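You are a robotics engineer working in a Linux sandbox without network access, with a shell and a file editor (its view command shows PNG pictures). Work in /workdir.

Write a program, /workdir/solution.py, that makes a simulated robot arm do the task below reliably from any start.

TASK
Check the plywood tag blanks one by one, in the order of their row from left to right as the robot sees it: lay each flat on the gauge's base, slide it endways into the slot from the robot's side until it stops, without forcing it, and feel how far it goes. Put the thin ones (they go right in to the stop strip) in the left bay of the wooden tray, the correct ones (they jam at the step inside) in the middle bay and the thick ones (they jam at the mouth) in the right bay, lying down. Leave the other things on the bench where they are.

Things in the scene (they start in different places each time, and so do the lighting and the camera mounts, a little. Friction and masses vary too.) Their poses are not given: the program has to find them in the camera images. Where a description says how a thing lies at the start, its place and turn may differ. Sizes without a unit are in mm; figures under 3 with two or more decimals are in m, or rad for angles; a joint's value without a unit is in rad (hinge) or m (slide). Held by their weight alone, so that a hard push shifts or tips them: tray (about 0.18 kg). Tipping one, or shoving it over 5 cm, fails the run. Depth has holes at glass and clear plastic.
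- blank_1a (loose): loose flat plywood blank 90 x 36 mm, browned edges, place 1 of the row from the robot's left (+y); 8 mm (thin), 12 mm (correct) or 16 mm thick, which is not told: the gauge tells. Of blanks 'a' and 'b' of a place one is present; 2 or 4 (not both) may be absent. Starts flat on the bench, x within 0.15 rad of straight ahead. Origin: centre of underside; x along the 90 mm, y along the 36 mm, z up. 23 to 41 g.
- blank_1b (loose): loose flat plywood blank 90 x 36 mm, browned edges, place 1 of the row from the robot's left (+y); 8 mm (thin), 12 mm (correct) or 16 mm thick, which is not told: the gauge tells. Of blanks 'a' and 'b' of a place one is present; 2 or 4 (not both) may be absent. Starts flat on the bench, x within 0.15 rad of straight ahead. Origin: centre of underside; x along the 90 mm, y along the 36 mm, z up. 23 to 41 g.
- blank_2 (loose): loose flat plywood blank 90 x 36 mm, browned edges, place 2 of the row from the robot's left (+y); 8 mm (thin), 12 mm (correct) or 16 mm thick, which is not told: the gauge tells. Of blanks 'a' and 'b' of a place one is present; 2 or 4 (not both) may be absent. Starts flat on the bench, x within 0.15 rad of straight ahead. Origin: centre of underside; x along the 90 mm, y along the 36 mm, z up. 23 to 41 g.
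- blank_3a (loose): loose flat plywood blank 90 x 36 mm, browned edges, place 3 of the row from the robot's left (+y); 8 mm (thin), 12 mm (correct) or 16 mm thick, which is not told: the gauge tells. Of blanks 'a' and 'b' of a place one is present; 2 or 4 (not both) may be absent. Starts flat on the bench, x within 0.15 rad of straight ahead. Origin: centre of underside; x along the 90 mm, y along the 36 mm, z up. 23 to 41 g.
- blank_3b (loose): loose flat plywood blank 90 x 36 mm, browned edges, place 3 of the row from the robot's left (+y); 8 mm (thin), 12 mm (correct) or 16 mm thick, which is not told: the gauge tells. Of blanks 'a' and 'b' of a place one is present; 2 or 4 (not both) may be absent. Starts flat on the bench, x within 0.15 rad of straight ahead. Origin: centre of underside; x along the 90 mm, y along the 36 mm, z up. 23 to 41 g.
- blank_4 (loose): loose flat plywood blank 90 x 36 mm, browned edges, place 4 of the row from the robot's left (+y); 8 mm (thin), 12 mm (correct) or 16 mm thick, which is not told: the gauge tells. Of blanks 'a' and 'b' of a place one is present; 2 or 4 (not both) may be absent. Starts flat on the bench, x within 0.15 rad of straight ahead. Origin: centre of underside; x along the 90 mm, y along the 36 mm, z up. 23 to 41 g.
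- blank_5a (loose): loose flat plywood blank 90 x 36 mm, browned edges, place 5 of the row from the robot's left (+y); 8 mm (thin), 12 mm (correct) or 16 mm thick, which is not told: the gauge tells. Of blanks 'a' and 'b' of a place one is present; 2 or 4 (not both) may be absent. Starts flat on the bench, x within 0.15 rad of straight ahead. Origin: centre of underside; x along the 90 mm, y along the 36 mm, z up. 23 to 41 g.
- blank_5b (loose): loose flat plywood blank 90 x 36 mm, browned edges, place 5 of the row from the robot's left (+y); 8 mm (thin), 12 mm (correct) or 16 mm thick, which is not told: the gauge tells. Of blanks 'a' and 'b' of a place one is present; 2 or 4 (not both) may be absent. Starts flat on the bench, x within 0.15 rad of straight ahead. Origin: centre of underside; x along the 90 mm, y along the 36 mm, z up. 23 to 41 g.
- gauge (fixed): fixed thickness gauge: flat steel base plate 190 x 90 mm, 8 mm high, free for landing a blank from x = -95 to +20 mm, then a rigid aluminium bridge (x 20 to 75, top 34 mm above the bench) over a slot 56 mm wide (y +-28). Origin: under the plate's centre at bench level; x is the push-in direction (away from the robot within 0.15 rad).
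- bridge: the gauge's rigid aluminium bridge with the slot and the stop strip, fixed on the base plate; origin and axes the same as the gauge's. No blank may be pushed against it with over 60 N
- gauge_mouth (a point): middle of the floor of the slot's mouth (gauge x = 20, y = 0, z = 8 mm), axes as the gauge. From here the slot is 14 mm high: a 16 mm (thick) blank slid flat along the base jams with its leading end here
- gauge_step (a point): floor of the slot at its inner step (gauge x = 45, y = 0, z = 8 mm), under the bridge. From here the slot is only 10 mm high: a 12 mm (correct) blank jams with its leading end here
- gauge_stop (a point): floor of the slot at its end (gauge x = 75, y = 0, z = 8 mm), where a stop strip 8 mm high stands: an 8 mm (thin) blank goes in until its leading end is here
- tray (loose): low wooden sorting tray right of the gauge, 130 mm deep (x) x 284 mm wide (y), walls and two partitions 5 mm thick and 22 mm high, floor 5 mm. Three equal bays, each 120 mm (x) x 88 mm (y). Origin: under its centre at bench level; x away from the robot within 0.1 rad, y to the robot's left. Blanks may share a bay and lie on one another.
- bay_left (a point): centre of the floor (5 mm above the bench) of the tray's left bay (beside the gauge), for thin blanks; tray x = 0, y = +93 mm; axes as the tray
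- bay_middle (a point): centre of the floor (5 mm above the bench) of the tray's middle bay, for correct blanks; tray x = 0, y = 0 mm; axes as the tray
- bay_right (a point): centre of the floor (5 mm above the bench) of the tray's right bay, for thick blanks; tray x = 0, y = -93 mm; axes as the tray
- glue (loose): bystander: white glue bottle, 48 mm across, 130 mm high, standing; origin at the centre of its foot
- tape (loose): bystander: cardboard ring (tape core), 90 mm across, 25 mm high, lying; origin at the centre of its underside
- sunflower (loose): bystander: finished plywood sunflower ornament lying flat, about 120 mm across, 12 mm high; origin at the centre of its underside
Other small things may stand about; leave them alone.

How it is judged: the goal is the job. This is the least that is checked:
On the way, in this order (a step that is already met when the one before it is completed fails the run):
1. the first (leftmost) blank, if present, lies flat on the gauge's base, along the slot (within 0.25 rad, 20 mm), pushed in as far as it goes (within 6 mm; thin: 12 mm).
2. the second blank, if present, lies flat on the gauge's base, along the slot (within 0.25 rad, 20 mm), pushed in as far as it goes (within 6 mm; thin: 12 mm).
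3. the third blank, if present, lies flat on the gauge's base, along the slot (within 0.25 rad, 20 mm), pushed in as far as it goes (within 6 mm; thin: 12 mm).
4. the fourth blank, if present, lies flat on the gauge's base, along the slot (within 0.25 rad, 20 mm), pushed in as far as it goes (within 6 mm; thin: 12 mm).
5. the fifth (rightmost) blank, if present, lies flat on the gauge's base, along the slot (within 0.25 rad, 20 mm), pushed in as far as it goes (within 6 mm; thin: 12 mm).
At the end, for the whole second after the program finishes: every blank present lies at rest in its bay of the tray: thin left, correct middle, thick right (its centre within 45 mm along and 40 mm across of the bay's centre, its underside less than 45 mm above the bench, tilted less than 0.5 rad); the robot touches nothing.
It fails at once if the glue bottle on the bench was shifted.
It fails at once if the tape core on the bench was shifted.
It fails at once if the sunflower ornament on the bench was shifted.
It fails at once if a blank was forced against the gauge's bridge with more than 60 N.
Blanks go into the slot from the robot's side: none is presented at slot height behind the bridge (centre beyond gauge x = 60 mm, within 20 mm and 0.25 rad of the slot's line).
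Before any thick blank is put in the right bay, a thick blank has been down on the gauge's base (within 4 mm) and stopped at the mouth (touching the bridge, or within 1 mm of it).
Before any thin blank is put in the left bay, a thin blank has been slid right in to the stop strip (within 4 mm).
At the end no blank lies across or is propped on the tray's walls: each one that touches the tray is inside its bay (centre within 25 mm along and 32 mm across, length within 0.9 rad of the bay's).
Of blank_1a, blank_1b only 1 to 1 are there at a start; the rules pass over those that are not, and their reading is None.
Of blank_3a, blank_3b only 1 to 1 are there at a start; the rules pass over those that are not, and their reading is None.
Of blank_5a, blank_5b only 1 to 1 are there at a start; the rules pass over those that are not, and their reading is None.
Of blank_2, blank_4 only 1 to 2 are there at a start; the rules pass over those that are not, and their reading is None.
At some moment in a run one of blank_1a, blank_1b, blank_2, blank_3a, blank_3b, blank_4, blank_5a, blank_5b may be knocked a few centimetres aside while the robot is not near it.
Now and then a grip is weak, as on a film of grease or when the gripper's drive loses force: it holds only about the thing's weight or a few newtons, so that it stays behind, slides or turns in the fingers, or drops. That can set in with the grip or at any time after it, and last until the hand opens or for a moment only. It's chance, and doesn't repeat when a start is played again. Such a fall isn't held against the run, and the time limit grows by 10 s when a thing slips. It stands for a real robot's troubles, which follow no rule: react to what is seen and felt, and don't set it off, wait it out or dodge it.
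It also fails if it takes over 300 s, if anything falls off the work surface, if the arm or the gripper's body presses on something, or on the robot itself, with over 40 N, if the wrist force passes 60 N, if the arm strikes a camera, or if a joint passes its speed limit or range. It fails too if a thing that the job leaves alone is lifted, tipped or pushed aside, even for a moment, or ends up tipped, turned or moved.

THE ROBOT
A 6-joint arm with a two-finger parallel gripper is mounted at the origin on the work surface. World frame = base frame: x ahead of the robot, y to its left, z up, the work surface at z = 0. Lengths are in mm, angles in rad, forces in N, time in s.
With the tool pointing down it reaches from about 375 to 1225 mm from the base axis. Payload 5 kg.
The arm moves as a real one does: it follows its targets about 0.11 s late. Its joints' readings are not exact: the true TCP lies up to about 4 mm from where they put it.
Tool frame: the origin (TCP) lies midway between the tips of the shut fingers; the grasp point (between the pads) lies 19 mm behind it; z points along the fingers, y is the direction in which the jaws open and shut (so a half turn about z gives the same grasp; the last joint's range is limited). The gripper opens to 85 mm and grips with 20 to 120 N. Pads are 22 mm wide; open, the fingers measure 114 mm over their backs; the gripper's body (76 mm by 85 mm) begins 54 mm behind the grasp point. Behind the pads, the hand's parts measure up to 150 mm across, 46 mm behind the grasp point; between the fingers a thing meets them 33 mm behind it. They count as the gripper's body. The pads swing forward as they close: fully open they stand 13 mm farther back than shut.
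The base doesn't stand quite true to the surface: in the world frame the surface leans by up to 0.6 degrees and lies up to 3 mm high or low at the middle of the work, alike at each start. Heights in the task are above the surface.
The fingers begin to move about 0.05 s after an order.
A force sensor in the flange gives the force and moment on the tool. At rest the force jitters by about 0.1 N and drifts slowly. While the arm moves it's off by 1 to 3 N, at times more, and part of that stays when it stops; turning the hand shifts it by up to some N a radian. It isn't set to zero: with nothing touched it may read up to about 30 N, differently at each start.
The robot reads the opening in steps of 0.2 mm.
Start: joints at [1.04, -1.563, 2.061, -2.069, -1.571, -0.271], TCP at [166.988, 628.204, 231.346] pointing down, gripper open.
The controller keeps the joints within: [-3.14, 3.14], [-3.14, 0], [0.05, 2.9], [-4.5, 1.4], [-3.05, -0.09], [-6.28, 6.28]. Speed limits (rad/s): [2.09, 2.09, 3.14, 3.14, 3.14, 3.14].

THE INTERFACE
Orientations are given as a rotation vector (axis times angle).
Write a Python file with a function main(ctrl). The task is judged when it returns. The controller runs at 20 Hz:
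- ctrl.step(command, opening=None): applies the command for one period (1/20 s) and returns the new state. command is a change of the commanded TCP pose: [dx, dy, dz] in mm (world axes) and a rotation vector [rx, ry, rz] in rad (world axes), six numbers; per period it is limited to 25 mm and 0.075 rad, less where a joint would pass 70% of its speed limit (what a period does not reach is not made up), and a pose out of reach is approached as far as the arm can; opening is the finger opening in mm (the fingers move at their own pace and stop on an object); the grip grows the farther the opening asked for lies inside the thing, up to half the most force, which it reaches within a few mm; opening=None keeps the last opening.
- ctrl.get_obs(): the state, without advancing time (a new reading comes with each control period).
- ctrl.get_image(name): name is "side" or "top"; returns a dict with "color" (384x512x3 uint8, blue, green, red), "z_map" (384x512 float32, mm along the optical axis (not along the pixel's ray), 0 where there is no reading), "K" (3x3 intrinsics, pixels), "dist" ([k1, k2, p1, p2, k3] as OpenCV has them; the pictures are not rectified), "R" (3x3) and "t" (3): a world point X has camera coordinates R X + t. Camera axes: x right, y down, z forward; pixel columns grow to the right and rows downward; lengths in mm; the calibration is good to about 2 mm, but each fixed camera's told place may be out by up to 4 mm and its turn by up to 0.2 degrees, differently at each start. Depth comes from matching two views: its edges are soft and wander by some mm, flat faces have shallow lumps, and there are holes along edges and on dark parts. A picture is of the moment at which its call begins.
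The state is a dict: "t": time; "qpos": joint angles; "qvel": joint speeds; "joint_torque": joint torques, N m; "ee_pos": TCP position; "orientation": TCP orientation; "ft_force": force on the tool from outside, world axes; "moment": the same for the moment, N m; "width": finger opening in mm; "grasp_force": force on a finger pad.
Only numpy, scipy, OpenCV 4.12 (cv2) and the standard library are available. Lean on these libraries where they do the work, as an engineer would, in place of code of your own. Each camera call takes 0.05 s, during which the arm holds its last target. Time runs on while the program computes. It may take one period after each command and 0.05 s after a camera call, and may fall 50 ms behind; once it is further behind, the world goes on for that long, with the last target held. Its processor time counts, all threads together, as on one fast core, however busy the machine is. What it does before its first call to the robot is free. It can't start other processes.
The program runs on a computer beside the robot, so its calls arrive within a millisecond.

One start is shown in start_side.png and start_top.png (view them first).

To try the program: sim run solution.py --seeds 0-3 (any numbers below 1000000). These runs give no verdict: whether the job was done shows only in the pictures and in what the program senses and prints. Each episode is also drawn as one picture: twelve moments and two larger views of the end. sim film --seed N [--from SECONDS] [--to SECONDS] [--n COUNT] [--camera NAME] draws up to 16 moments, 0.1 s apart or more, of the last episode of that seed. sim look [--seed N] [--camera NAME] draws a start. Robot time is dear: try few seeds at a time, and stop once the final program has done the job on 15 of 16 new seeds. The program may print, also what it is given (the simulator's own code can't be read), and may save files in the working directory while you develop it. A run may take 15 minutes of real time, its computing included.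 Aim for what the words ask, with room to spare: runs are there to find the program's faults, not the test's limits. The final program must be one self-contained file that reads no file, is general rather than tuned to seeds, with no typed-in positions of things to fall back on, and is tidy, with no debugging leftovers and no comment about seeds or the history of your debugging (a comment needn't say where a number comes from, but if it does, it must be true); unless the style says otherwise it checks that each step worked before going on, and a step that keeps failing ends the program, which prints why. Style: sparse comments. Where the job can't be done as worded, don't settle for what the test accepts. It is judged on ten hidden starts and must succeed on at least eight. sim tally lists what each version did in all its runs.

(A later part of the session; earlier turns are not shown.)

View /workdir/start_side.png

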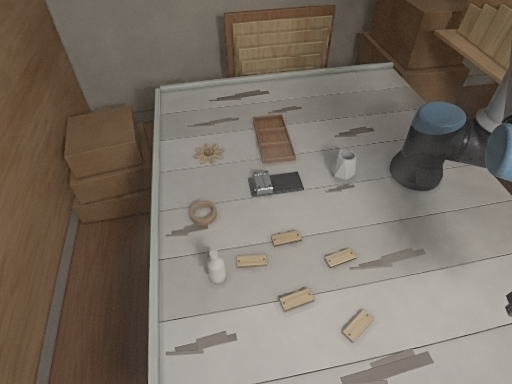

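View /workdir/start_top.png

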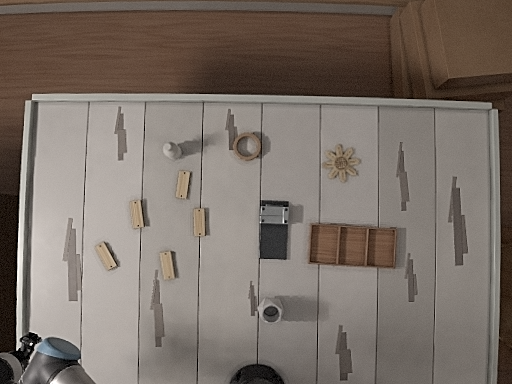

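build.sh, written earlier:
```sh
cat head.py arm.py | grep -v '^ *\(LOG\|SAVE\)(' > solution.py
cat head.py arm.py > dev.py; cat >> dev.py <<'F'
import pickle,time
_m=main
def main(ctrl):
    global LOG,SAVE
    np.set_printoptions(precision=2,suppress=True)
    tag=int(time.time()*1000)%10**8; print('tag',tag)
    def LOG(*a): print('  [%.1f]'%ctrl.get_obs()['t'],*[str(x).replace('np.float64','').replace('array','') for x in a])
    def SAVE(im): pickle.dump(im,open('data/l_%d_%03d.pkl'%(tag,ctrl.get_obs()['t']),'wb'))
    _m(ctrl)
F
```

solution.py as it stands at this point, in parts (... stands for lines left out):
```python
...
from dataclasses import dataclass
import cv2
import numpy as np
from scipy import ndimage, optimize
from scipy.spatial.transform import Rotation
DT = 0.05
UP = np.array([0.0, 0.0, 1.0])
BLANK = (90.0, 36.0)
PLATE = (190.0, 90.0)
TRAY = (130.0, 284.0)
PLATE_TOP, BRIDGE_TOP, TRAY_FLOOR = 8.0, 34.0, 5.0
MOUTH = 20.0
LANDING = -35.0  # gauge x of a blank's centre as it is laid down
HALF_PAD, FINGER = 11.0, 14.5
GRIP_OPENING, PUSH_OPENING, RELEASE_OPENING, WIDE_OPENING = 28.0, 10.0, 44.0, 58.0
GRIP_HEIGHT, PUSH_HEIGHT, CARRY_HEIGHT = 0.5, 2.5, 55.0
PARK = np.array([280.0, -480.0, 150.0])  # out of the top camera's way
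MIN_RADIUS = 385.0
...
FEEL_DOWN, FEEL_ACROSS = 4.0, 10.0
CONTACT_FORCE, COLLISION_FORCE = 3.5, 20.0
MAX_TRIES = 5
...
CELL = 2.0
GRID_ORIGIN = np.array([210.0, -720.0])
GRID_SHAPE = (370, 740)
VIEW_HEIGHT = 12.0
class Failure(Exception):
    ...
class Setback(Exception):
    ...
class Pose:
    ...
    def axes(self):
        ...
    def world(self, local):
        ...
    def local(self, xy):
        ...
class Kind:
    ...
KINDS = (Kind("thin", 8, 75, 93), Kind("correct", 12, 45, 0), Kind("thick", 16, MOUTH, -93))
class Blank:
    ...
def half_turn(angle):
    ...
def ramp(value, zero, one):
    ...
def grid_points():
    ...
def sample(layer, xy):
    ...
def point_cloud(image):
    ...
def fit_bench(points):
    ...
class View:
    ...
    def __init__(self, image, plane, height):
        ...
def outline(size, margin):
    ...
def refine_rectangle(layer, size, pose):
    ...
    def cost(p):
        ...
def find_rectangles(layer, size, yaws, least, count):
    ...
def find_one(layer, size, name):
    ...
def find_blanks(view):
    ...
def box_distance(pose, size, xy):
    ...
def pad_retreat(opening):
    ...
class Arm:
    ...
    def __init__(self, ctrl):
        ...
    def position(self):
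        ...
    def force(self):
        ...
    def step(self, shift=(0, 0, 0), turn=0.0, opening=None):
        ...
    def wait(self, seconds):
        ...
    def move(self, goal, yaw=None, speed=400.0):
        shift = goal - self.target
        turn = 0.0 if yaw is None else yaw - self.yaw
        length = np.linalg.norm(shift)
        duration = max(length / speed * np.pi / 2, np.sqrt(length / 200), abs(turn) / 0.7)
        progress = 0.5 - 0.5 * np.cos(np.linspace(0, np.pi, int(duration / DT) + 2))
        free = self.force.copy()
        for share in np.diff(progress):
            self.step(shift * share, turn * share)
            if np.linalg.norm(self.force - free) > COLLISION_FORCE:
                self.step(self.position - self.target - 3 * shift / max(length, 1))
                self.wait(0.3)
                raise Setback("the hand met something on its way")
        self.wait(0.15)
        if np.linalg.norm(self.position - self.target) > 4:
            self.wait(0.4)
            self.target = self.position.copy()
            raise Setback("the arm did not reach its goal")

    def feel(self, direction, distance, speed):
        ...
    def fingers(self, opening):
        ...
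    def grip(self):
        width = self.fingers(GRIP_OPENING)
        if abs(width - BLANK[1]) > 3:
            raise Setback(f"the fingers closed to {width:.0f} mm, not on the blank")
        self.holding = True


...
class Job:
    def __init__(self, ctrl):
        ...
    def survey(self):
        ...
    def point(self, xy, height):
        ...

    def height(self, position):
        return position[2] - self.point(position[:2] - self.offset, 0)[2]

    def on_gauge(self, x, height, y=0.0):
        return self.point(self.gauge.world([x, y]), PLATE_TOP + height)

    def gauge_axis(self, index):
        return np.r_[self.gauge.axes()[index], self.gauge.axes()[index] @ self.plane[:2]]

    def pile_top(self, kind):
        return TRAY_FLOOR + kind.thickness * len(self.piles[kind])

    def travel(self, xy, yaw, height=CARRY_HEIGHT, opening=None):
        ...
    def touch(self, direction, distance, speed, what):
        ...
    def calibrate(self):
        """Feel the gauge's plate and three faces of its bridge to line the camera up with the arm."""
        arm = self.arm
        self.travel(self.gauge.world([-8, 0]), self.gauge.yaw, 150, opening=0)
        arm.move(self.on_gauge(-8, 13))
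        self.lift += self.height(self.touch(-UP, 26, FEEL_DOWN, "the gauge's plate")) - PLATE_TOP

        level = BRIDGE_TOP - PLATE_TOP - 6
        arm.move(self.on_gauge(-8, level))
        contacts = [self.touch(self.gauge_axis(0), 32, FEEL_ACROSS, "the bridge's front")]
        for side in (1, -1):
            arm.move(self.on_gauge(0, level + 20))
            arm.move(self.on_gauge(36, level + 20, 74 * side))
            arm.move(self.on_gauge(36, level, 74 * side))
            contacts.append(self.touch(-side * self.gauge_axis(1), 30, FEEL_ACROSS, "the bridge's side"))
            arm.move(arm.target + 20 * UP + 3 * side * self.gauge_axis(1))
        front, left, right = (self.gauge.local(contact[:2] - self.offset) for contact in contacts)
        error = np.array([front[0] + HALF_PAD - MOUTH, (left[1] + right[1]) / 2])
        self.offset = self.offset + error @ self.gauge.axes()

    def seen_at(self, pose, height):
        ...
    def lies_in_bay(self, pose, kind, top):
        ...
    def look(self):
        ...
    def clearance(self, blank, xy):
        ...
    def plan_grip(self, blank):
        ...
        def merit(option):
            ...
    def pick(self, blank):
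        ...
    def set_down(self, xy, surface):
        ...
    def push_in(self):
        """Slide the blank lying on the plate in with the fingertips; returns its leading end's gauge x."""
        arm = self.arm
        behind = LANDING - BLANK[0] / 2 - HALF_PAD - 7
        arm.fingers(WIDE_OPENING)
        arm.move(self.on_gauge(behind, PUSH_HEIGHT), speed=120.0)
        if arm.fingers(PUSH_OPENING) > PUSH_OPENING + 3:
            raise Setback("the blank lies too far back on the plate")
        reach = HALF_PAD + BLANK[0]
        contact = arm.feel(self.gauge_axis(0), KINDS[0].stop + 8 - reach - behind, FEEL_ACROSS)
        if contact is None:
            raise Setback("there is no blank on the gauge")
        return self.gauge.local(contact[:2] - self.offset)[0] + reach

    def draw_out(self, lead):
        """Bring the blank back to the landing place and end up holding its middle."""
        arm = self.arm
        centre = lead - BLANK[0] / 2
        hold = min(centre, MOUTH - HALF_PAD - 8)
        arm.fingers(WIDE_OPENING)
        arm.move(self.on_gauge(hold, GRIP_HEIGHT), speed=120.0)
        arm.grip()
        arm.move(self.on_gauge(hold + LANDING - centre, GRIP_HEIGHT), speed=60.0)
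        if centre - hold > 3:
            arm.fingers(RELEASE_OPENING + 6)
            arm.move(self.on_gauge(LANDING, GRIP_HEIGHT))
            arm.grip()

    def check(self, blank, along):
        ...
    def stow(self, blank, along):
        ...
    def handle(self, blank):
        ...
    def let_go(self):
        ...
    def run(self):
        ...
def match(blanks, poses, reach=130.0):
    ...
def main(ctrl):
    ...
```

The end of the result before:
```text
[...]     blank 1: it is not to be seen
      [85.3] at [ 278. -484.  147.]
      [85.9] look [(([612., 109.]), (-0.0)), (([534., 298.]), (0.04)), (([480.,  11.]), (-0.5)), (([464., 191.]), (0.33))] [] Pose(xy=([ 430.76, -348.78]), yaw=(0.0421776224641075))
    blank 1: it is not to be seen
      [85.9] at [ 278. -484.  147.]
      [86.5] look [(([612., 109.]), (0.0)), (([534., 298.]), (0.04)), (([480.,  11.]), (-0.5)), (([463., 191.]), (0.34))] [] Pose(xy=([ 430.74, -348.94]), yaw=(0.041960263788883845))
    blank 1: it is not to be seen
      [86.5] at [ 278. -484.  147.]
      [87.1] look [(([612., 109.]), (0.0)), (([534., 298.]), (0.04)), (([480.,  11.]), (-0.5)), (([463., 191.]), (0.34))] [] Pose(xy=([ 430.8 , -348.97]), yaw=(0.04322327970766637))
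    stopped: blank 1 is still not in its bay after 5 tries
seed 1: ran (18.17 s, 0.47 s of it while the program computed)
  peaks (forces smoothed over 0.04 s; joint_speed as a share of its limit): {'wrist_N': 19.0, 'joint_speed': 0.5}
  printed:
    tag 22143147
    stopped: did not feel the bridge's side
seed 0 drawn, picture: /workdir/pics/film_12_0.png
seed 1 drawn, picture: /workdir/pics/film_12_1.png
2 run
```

```bash
cd /workdir; sim film --seed 0 --from 54 --to 58 --n 8 --camera side; sim film --seed 1 --from 11 --to 18 --n 8 --camera side
```

View /workdir/pics/film_12_0.png

```text
picture: /workdir/pics/part_0_0.png
picture: /workdir/pics/part_1_1.png
```

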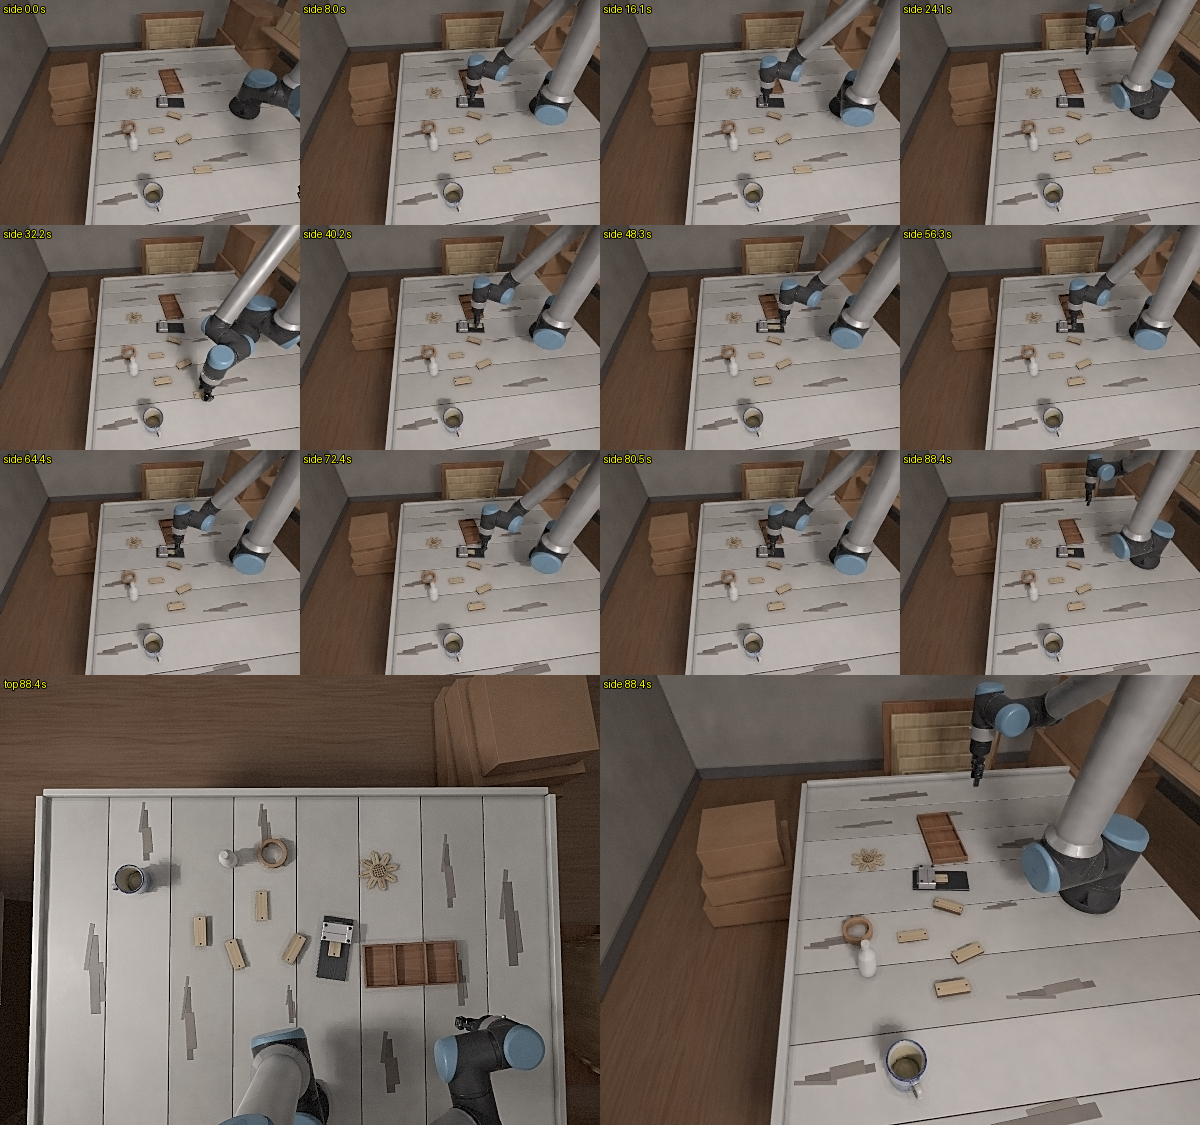

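```bash
cd /workdir; cat head.py arm.py > exp.py; cat >> exp.py <<'E'
def main(ctrl):
    np.set_printoptions(precision=1,suppress=True,linewidth=200)
    j=Job(ctrl); a=j.arm
    j.travel(j.gauge.world([-15,0]),j.gauge.yaw,150,opening=0); a.move(j.on_gauge(-15,10))
    j.lift+=j.height(a.feel(-UP,26,4))-8; print(j.lift)
    for w,h in ((0,22),(0,18),(0,12),(0,2),(36,1),(58,1)):
        a.move(j.on_gauge(-15,h)); a.fingers(w); c=a.feel(j.gauge_axis(0),35,10); print(w,h,c is not None and j.gauge.local(c[:2]))
    a.move(j.on_gauge(-15,40)); a.fingers(0)
    for s in (1,-1):
        a.move(j.on_gauge(36,45,74*s))
        for h in (22,19,16):
            a.move(j.on_gauge(36,h,74*s)); f0=a.force.copy(); L=[]
            for i in range(75):
                a.step(-s*j.gauge_axis(1)*.5); L.append([j.gauge.local(a.position[:2])[1],*(a.force-f0)])
                if np.linalg.norm(a.force-f0)>8: break
            print(s,h,np.array(L[-10:]).T)
            a.move(j.on_gauge(36,h,74*s)) if not a.step(s*j.gauge_axis(1)*3) and not a.wait(.3) else 0
        a.move(j.on_gauge(36,45,74*s))
E
sim run exp.py --seeds 1
```

View /workdir/pics/part_1_1.png

```text
seed 1: ran (57.93 s, 0.47 s of it while the program computed)
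  peaks (forces smoothed over 0.04 s; joint_speed as a share of its limit): {'wrist_N': 24.65, 'joint_speed': 0.51}
  printed:
    1.4606681979102198
    0 22 [12.7  0. ]
    0 18 [12.6  0. ]
    0 12 [12.6  0. ]
    0 2 [12.6  0. ]
    36 1 [12.4  0. ]
    58 1 [12.4  0. ]
    1 22 [[44.  43.5 43.  42.5 42.  41.5 41.  40.5 40.1 39.9]
     [ 0.6  0.4  0.4  0.2 -0.   0.1  0.4  0.2  0.1 -1.4]
     [ 0.6  0.   0.2  0.3  0.4  0.5  0.6  0.7  6.1 11.5]
     [-0.1 -0.3 -0.4 -0.3 -0.1 -0.2 -0.   0.1  2.1  6.3]]
    1 19 [[49.  48.5 48.  47.5 47.  46.5 46.  45.5 45.2 45. ]
     [-1.  -0.4 -1.1 -0.5 -0.4 -0.4  0.   0.   0.2 -0. ]
     [ 0.3  0.9  0.9  0.4  0.3  0.1  0.3  1.9  6.6 11.2]
     [ 0.2  0.3 -0.2  0.  -0.3  0.3  0.  -0.   1.1  3.4]]
    1 16 [[50.5 50.  49.5 49.  48.5 48.  47.5 47.  46.6 46.4]
     [-0.3 -0.  -0.4 -0.2 -0.2 -0.1  0.2  0.1  0.   0.2]
     [ 0.5  0.8  0.6  0.3  0.1  0.4  0.5  0.2  4.   8.5]
     [ 0.7  0.6  0.6  0.7  0.9  1.   0.7  0.8  1.   2.9]]
    -1 22 [[-67.  -66.5 -66.  -65.5 -65.  -64.5 -64.  -63.5 -63.  -62.7]
     [ -0.1  -0.1  -0.3  -0.   -0.2   0.    0.4   0.1   0.4   1.3]
     [  0.2  -0.7  -0.4  -0.3  -0.4   0.2   0.5  -0.3  -0.1  -7.3]
     [ -0.2  -0.3   0.   -0.3   0.1  -0.1   0.1   0.4   0.4  -5.8]]
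    -1 19 [[-71.5 -71.  -70.5 -70.  -69.5 -69.  -68.5 -68.  -67.8 -67.5]
     [ -0.1  -0.3  -0.3  -0.2  -0.1  -0.1  -0.    0.2   0.2   0.3]
     [ -0.6  -0.7  -0.3  -0.4  -0.2  -0.5  -0.8  -2.9  -7.  -11.3]
     [  0.2  -0.1  -0.3  -0.3  -0.5  -0.5  -0.7  -1.2  -3.1  -4.7]]
    -1 16 [[-73.  -72.5 -72.  -71.5 -71.  -70.5 -70.  -69.5 -69.1 -68.9]
     [ -0.1  -0.   -0.7  -0.5  -0.5  -0.7  -0.4  -0.1   0.   -0.1]
     [ -0.    0.3   0.2  -0.   -0.    0.    0.3  -0.2  -4.2  -8.1]
     [ -0.1   0.5   0.2   0.6   0.1  -0.    0.4   0.4  -1.4  -2.4]]
seed 1 drawn, picture: /workdir/pics/film_13_1.png
1 run
```

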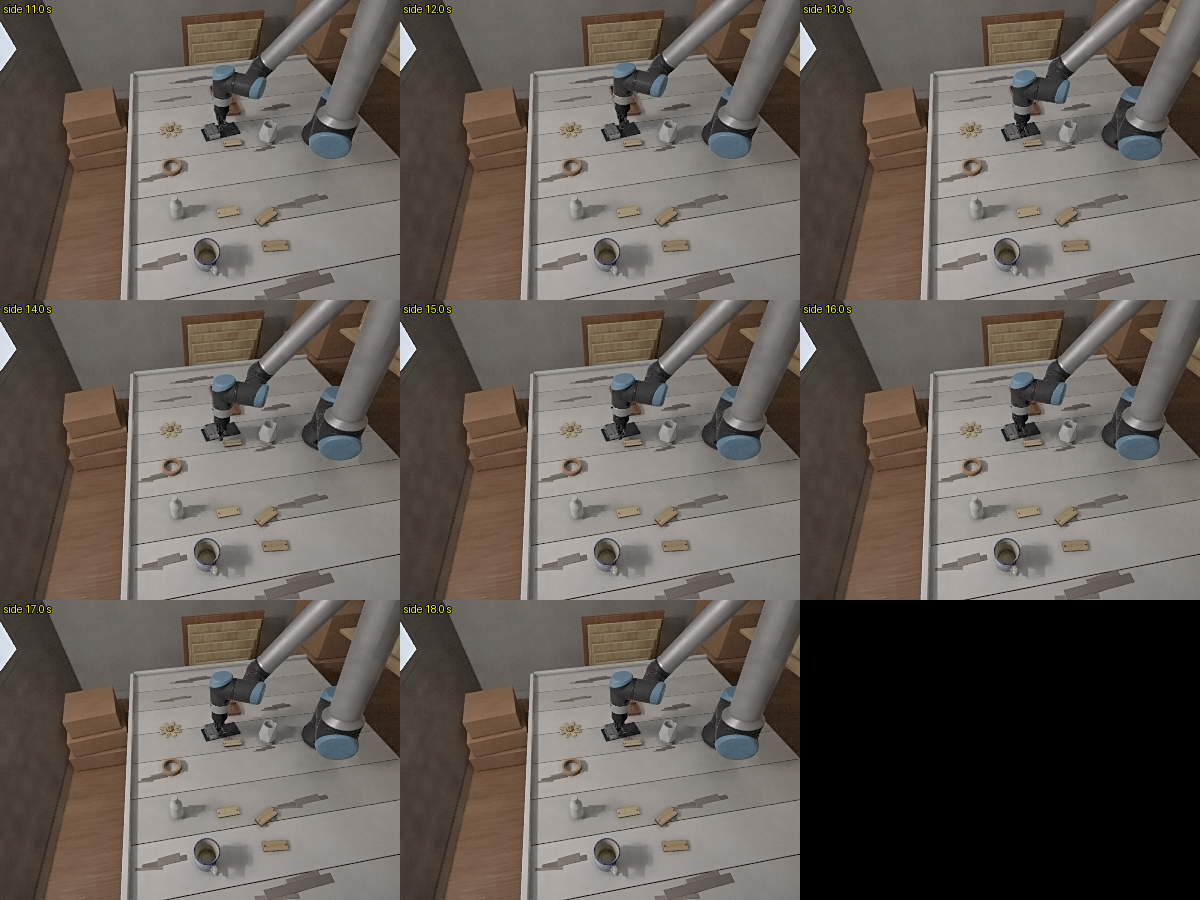

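```bash
cd /workdir; python3 - <<'E'
s=open('arm.py').read()
a=s.index("        level = BRIDGE_TOP"); b=s.index("        error = np.array")
s=s[:a]+'''        level = BRIDGE_TOP - PLATE_TOP - 8
        arm.move(self.on_gauge(-8, level))
        front = self.in_gauge(self.touch(self.gauge_axis(0), 34, FEEL_ACROSS, "the bridge's front"))
        arm.move(arm.target + 20 * UP)

        def feel_side(y, distance):
            inward = -np.sign(y) * self.gauge_axis(1)
            arm.move(self.on_gauge(front[0] + 28, level + 20, y))
            arm.move(arm.target - 20 * UP)
            contact = self.touch(inward, distance, FEEL_ACROSS, "the bridge's side")
            arm.move(arm.target + 20 * UP - 3 * inward)
            return self.in_gauge(contact)

        left = feel_side(PLATE[1] / 2 + FINGER + 18, 42)
        right = feel_side(left[1] - PLATE[1] - 2 * FINGER - 6, 24)
'''+s[b:]
s=s.replace('''    def gauge_axis(''','''    def in_gauge(self, position):
        return self.gauge.local(position[:2] - self.offset)

    def gauge_axis(''')
s=s.replace("self.gauge.local(contact[:2] - self.offset)[0] + reach","self.in_gauge(contact)[0] + reach")
s=s.replace('''        arm.move(self.on_gauge(hold + LANDING - centre, GRIP_HEIGHT), speed=60.0)
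''','''        arm.move(arm.target + DRAW_LIFT * UP)
        arm.move(self.on_gauge(hold + LANDING - centre, GRIP_HEIGHT + DRAW_LIFT), speed=60.0)
''')
s=s.replace('''        width = self.fingers(GRIP_OPENING)
''','''        LOG("pregrip", self.force)
        width = self.fingers(GRIP_OPENING)
        LOG("grip", width, round(self.state["grasp_force"]), self.force)
''')
s=s.replace('''                self.step(self.position - self.target - 3 *''','''                LOG("hit", self.force - free, self.position, goal)
                self.step(self.position - self.target - 3 *''')
open('arm.py','w').write(s)
s=open('head.py').read()
s=s.replace("PARK =","DRAW_LIFT = 0.8  # keeps a clamped blank off both the slot's floor and its roof\nPARK =")
open('head.py','w').write(s)
E
sh build.sh; sim run dev.py --seeds 0-1
```

```text
seed 0: ran (236.47 s, 1.32 s of it while the program computed)
  peaks (forces smoothed over 0.04 s; joint_speed as a share of its limit): {'wrist_N': 23.61, 'joint_speed': 0.57}
  printed:
    tag 22279141
      [20.2] calib [-1.83 -4.11] 1.821196017800311 113.79008399553503 Pose(xy=([ 480.36, -114.89]), yaw=(-0.14238915075090341)) Pose(xy=([ 430.75, -348.88]), yaw=(0.04212496201854243))
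      [22.9] look [(([612., 109.]), (0.0)), (([604., 286.]), (0.03)), (([480.,  11.]), (-0.5)), (([463., 191.]), (0.34)), (([418., 382.]), (-0.05))] [] Pose(xy=([ 430.72, -348.95]), yaw=(0.04260445202530305))
      [32.6] pick 0 58.0 -1.1
      [32.9] pregrip [ 10.26   6.96 -20.78]
      [33.2] grip 33.966 59 [ 7.25  5.89 -9.82]
      [42.7] set False 0.6
    blank 1 went 54.9 mm into the slot: thin
      [53.3] pregrip [ 11.02   6.71 -20.6 ]
      [53.7] grip 33.966 58 [ 2.11 10.68 -1.69]
      [56.6] pregrip [ 10.71   6.79 -20.46]
      [56.9] grip 33.966 58 [ 7.07  8.28 -8.43]
      [65.4] set False 1.1
      [67.9] look [(([612., 109.]), (0.0)), (([534., 298.]), (0.04)), (([480.,  11.]), (-0.5)), (([463., 191.]), (0.34))] ['thin'] Pose(xy=([ 430.72, -348.95]), yaw=(0.04260445202530305))
    blank 1 lies in the thin bay
      [77.2] pick 0 58.0 -0.5
      [77.5] pregrip [ 11.     7.74 -20.92]
      [77.9] grip 34.410000000000004 62 [  9.08   7.61 -13.5 ]
      [86.9] set False 0.5
    blank 2 went -0.2 mm into the slot: thick
      [92.5] pregrip [ 10.55   6.55 -20.83]
      [92.8] grip 34.632000000000005 58 [ 2.96 10.41 -2.8 ]
      [103.2] set False 1.7
      [105.4] look [(([612., 109.]), (0.0)), (([480.,  11.]), (-0.5)), (([463., 191.]), (0.33))] ['thin', 'thick'] Pose(xy=([ 430.74, -348.9 ]), yaw=(0.04256016373814986))
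    blank 2 lies in the thick bay
      [114.3] pick 0 58.0 -0.7
      [114.6] pregrip [ 10.93   9.5  -21.18]
      [115.0] grip 34.410000000000004 59 [ 6.59  9.22 -8.38]
    blank 3: the blank slipped out of the fingers
      [115.3] at [461. 187.  23.]
      [119.6] look [(([612., 109.]), (0.0)), (([480.,  11.]), (-0.51)), (([463., 192.]), (0.35))] ['thin', 'thick'] Pose(xy=([ 430.74, -348.99]), yaw=(0.04250038964513325))
      [128.5] pick 0 58.0 -0.7
      [128.8] pregrip [ 10.65   9.63 -20.63]
      [129.2] grip 34.410000000000004 59 [ 7.43  9.18 -8.77]
      [137.5] set False 0.6
    blank 3 went 24.9 mm into the slot: correct
      [145.5] pregrip [ 10.93   6.77 -20.25]
      [145.9] grip 34.410000000000004 58 [ 3.84 11.07 -2.88]
      [156.5] set False 1.2
      [158.8] look [(([612., 109.]), (0.0)), (([480.,  11.]), (-0.5))] ['thin', 'correct', 'thick'] Pose(xy=([ 430.74, -348.99]), yaw=(0.04250038964513325))
    blank 3 lies in the correct bay
      [167.4] pick 0 58.0 0.3
      [167.8] pregrip [ 11.14   7.72 -21.17]
      [168.1] grip 33.966 58 [  7.8    8.17 -10.67]
      [176.2] set False 0.7
    blank 4 went 54.9 mm into the slot: thin
      [186.8] pregrip [ 11.09   7.25 -20.6 ]
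      [187.2] grip 33.966 58 [ 2.75 10.35 -1.72]
      [190.1] pregrip [ 10.71   6.07 -20.8 ]
      [190.4] grip 33.966 58 [ 7.61  8.5  -7.47]
      [198.7] set False 1.2
      [201.2] look [(([480.,  11.]), (-0.51))] ['thin', 'correct', 'thick'] Pose(xy=([ 430.74, -348.99]), yaw=(0.04250038964513325))
    blank 4 lies in the thin bay
      [209.3] pick 0 58.0 -0.3
      [209.7] pregrip [ 10.2    4.48 -20.71]
      [210.0] grip 34.632000000000005 59 [ 7.26  6.27 -9.39]
      [217.2] set False 0.6
    blank 5 went -0.2 mm into the slot: thick
      [222.7] pregrip [ 10.47   6.7  -20.21]
      [223.1] grip 34.632000000000005 58 [ 2.72 10.91 -2.22]
      [233.0] set False 1.7
      [235.2] look [] ['thin', 'correct', 'thick'] Pose(xy=([ 430.65, -347.2 ]), yaw=(0.04226112568870688))
    blank 5 lies in the thick bay
    all blanks are sorted
seed 1: ran (191.39 s, 1.04 s of it while the program computed)
  peaks (forces smoothed over 0.04 s; joint_speed as a share of its limit): {'wrist_N': 20.56, 'joint_speed': 0.56}
  printed:
    tag 22279130
      [21.5] calib [  3.65 -11.35] 1.4723021696072713 114.08085856174498 Pose(xy=([ 488.06, -129.81]), yaw=(0.1389550664367858)) Pose(xy=([ 405.99, -390.04]), yaw=(-0.020910729322580313))
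      [24.3] look [(([562., 329.]), (-0.0)), (([448., -31.]), (-0.0)), (([427., 491.]), (-0.11)), (([421., 380.]), (0.47))] [] Pose(xy=([ 405.59, -390.3 ]), yaw=(-0.020315600536267908))
      [34.2] pick 0 58.0 1.1
      [34.5] pregrip [ -3.3  -11.74  -5.19]
      [34.8] grip 33.966 59 [ -4.5  -12.27   1.64]
      [45.0] set False 0.9
    blank 1 went 54.8 mm into the slot: thin
      [55.7] pregrip [ -2.47 -11.65  -4.91]
      [56.0] grip 33.966 58 [-9.38 -9.6  10.88]
      [59.0] pregrip [ -2.6  -11.61  -5.55]
      [59.3] grip 33.966 59 [ -4.77 -10.95   4.22]
      [68.0] set False 0.6
      [70.4] look [(([524., 389.]), (0.0)), (([448., -31.]), (-0.0)), (([421., 380.]), (0.46))] ['thin'] Pose(xy=([ 405.51, -390.17]), yaw=(-0.01992274308941))
    blank 1 lies in the thin bay
      [79.9] pick 0 58.0 0.8
      [80.2] pregrip [ -0.85 -12.01  -5.18]
      [80.6] grip 34.632000000000005 61 [ -2.42 -12.43   2.1 ]
      [90.1] set False 0.9
    blank 2 went -0.3 mm into the slot: thick
      [95.6] pregrip [ -2.49 -12.78  -5.09]
      [96.0] grip 34.632000000000005 59 [ -6.83 -10.88   7.01]
      [106.8] set False 0.5
      [108.9] look [(([524., 389.]), (0.0)), (([448., -31.]), (0.0))] ['thick', 'thin'] Pose(xy=([ 405.44, -390.14]), yaw=(-0.020917660086045897))
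    blank 2 lies in the thick bay
      [118.2] pick 0 58.0 1.1
      [118.5] pregrip [ -2.41 -11.68  -5.65]
      [118.8] grip 33.966 59 [ -3.95 -12.31   1.5 ]
      [128.5] set False 0.8
    blank 3 went 54.8 mm into the slot: thin
      [139.1] pregrip [ -2.16 -12.34  -5.14]
      [139.5] grip 33.966 58 [-9.86 -9.51 11.57]
      [142.4] pregrip [ -2.38 -11.85  -5.39]
      [142.7] grip 33.966 59 [ -3.84 -11.45   4.26]
      [151.8] set False -1.4
      [154.2] look [(([448., -31.]), (-0.0))] ['thick', 'thin'] Pose(xy=([ 405.44, -390.14]), yaw=(-0.020917660086045897))
    blank 3 lies in the thin bay
      [162.1] pick 0 58.0 0.0
      [162.4] pregrip [ -3.04 -11.16  -5.31]
      [162.8] grip 34.410000000000004 59 [ -5.19 -11.18   6.54]
      [169.8] set False 0.8
    blank 4 went 24.8 mm into the slot: correct
      [177.8] pregrip [ -2.16 -11.96  -5.31]
      [178.2] grip 34.410000000000004 59 [ -7.22 -10.7    6.65]
      [187.9] set False 5.6
      [190.1] look [] ['thick', 'thin', 'correct'] Pose(xy=([ 405.4 , -390.13]), yaw=(-0.020697067678919323))
    blank 4 lies in the correct bay
    all blanks are sorted
seed 0 drawn, picture: /workdir/pics/film_15_0.png
seed 1 drawn, picture: /workdir/pics/film_15_1.png
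2 run
```

View /workdir/pics/film_15_0.png

View /workdir/pics/film_15_1.png

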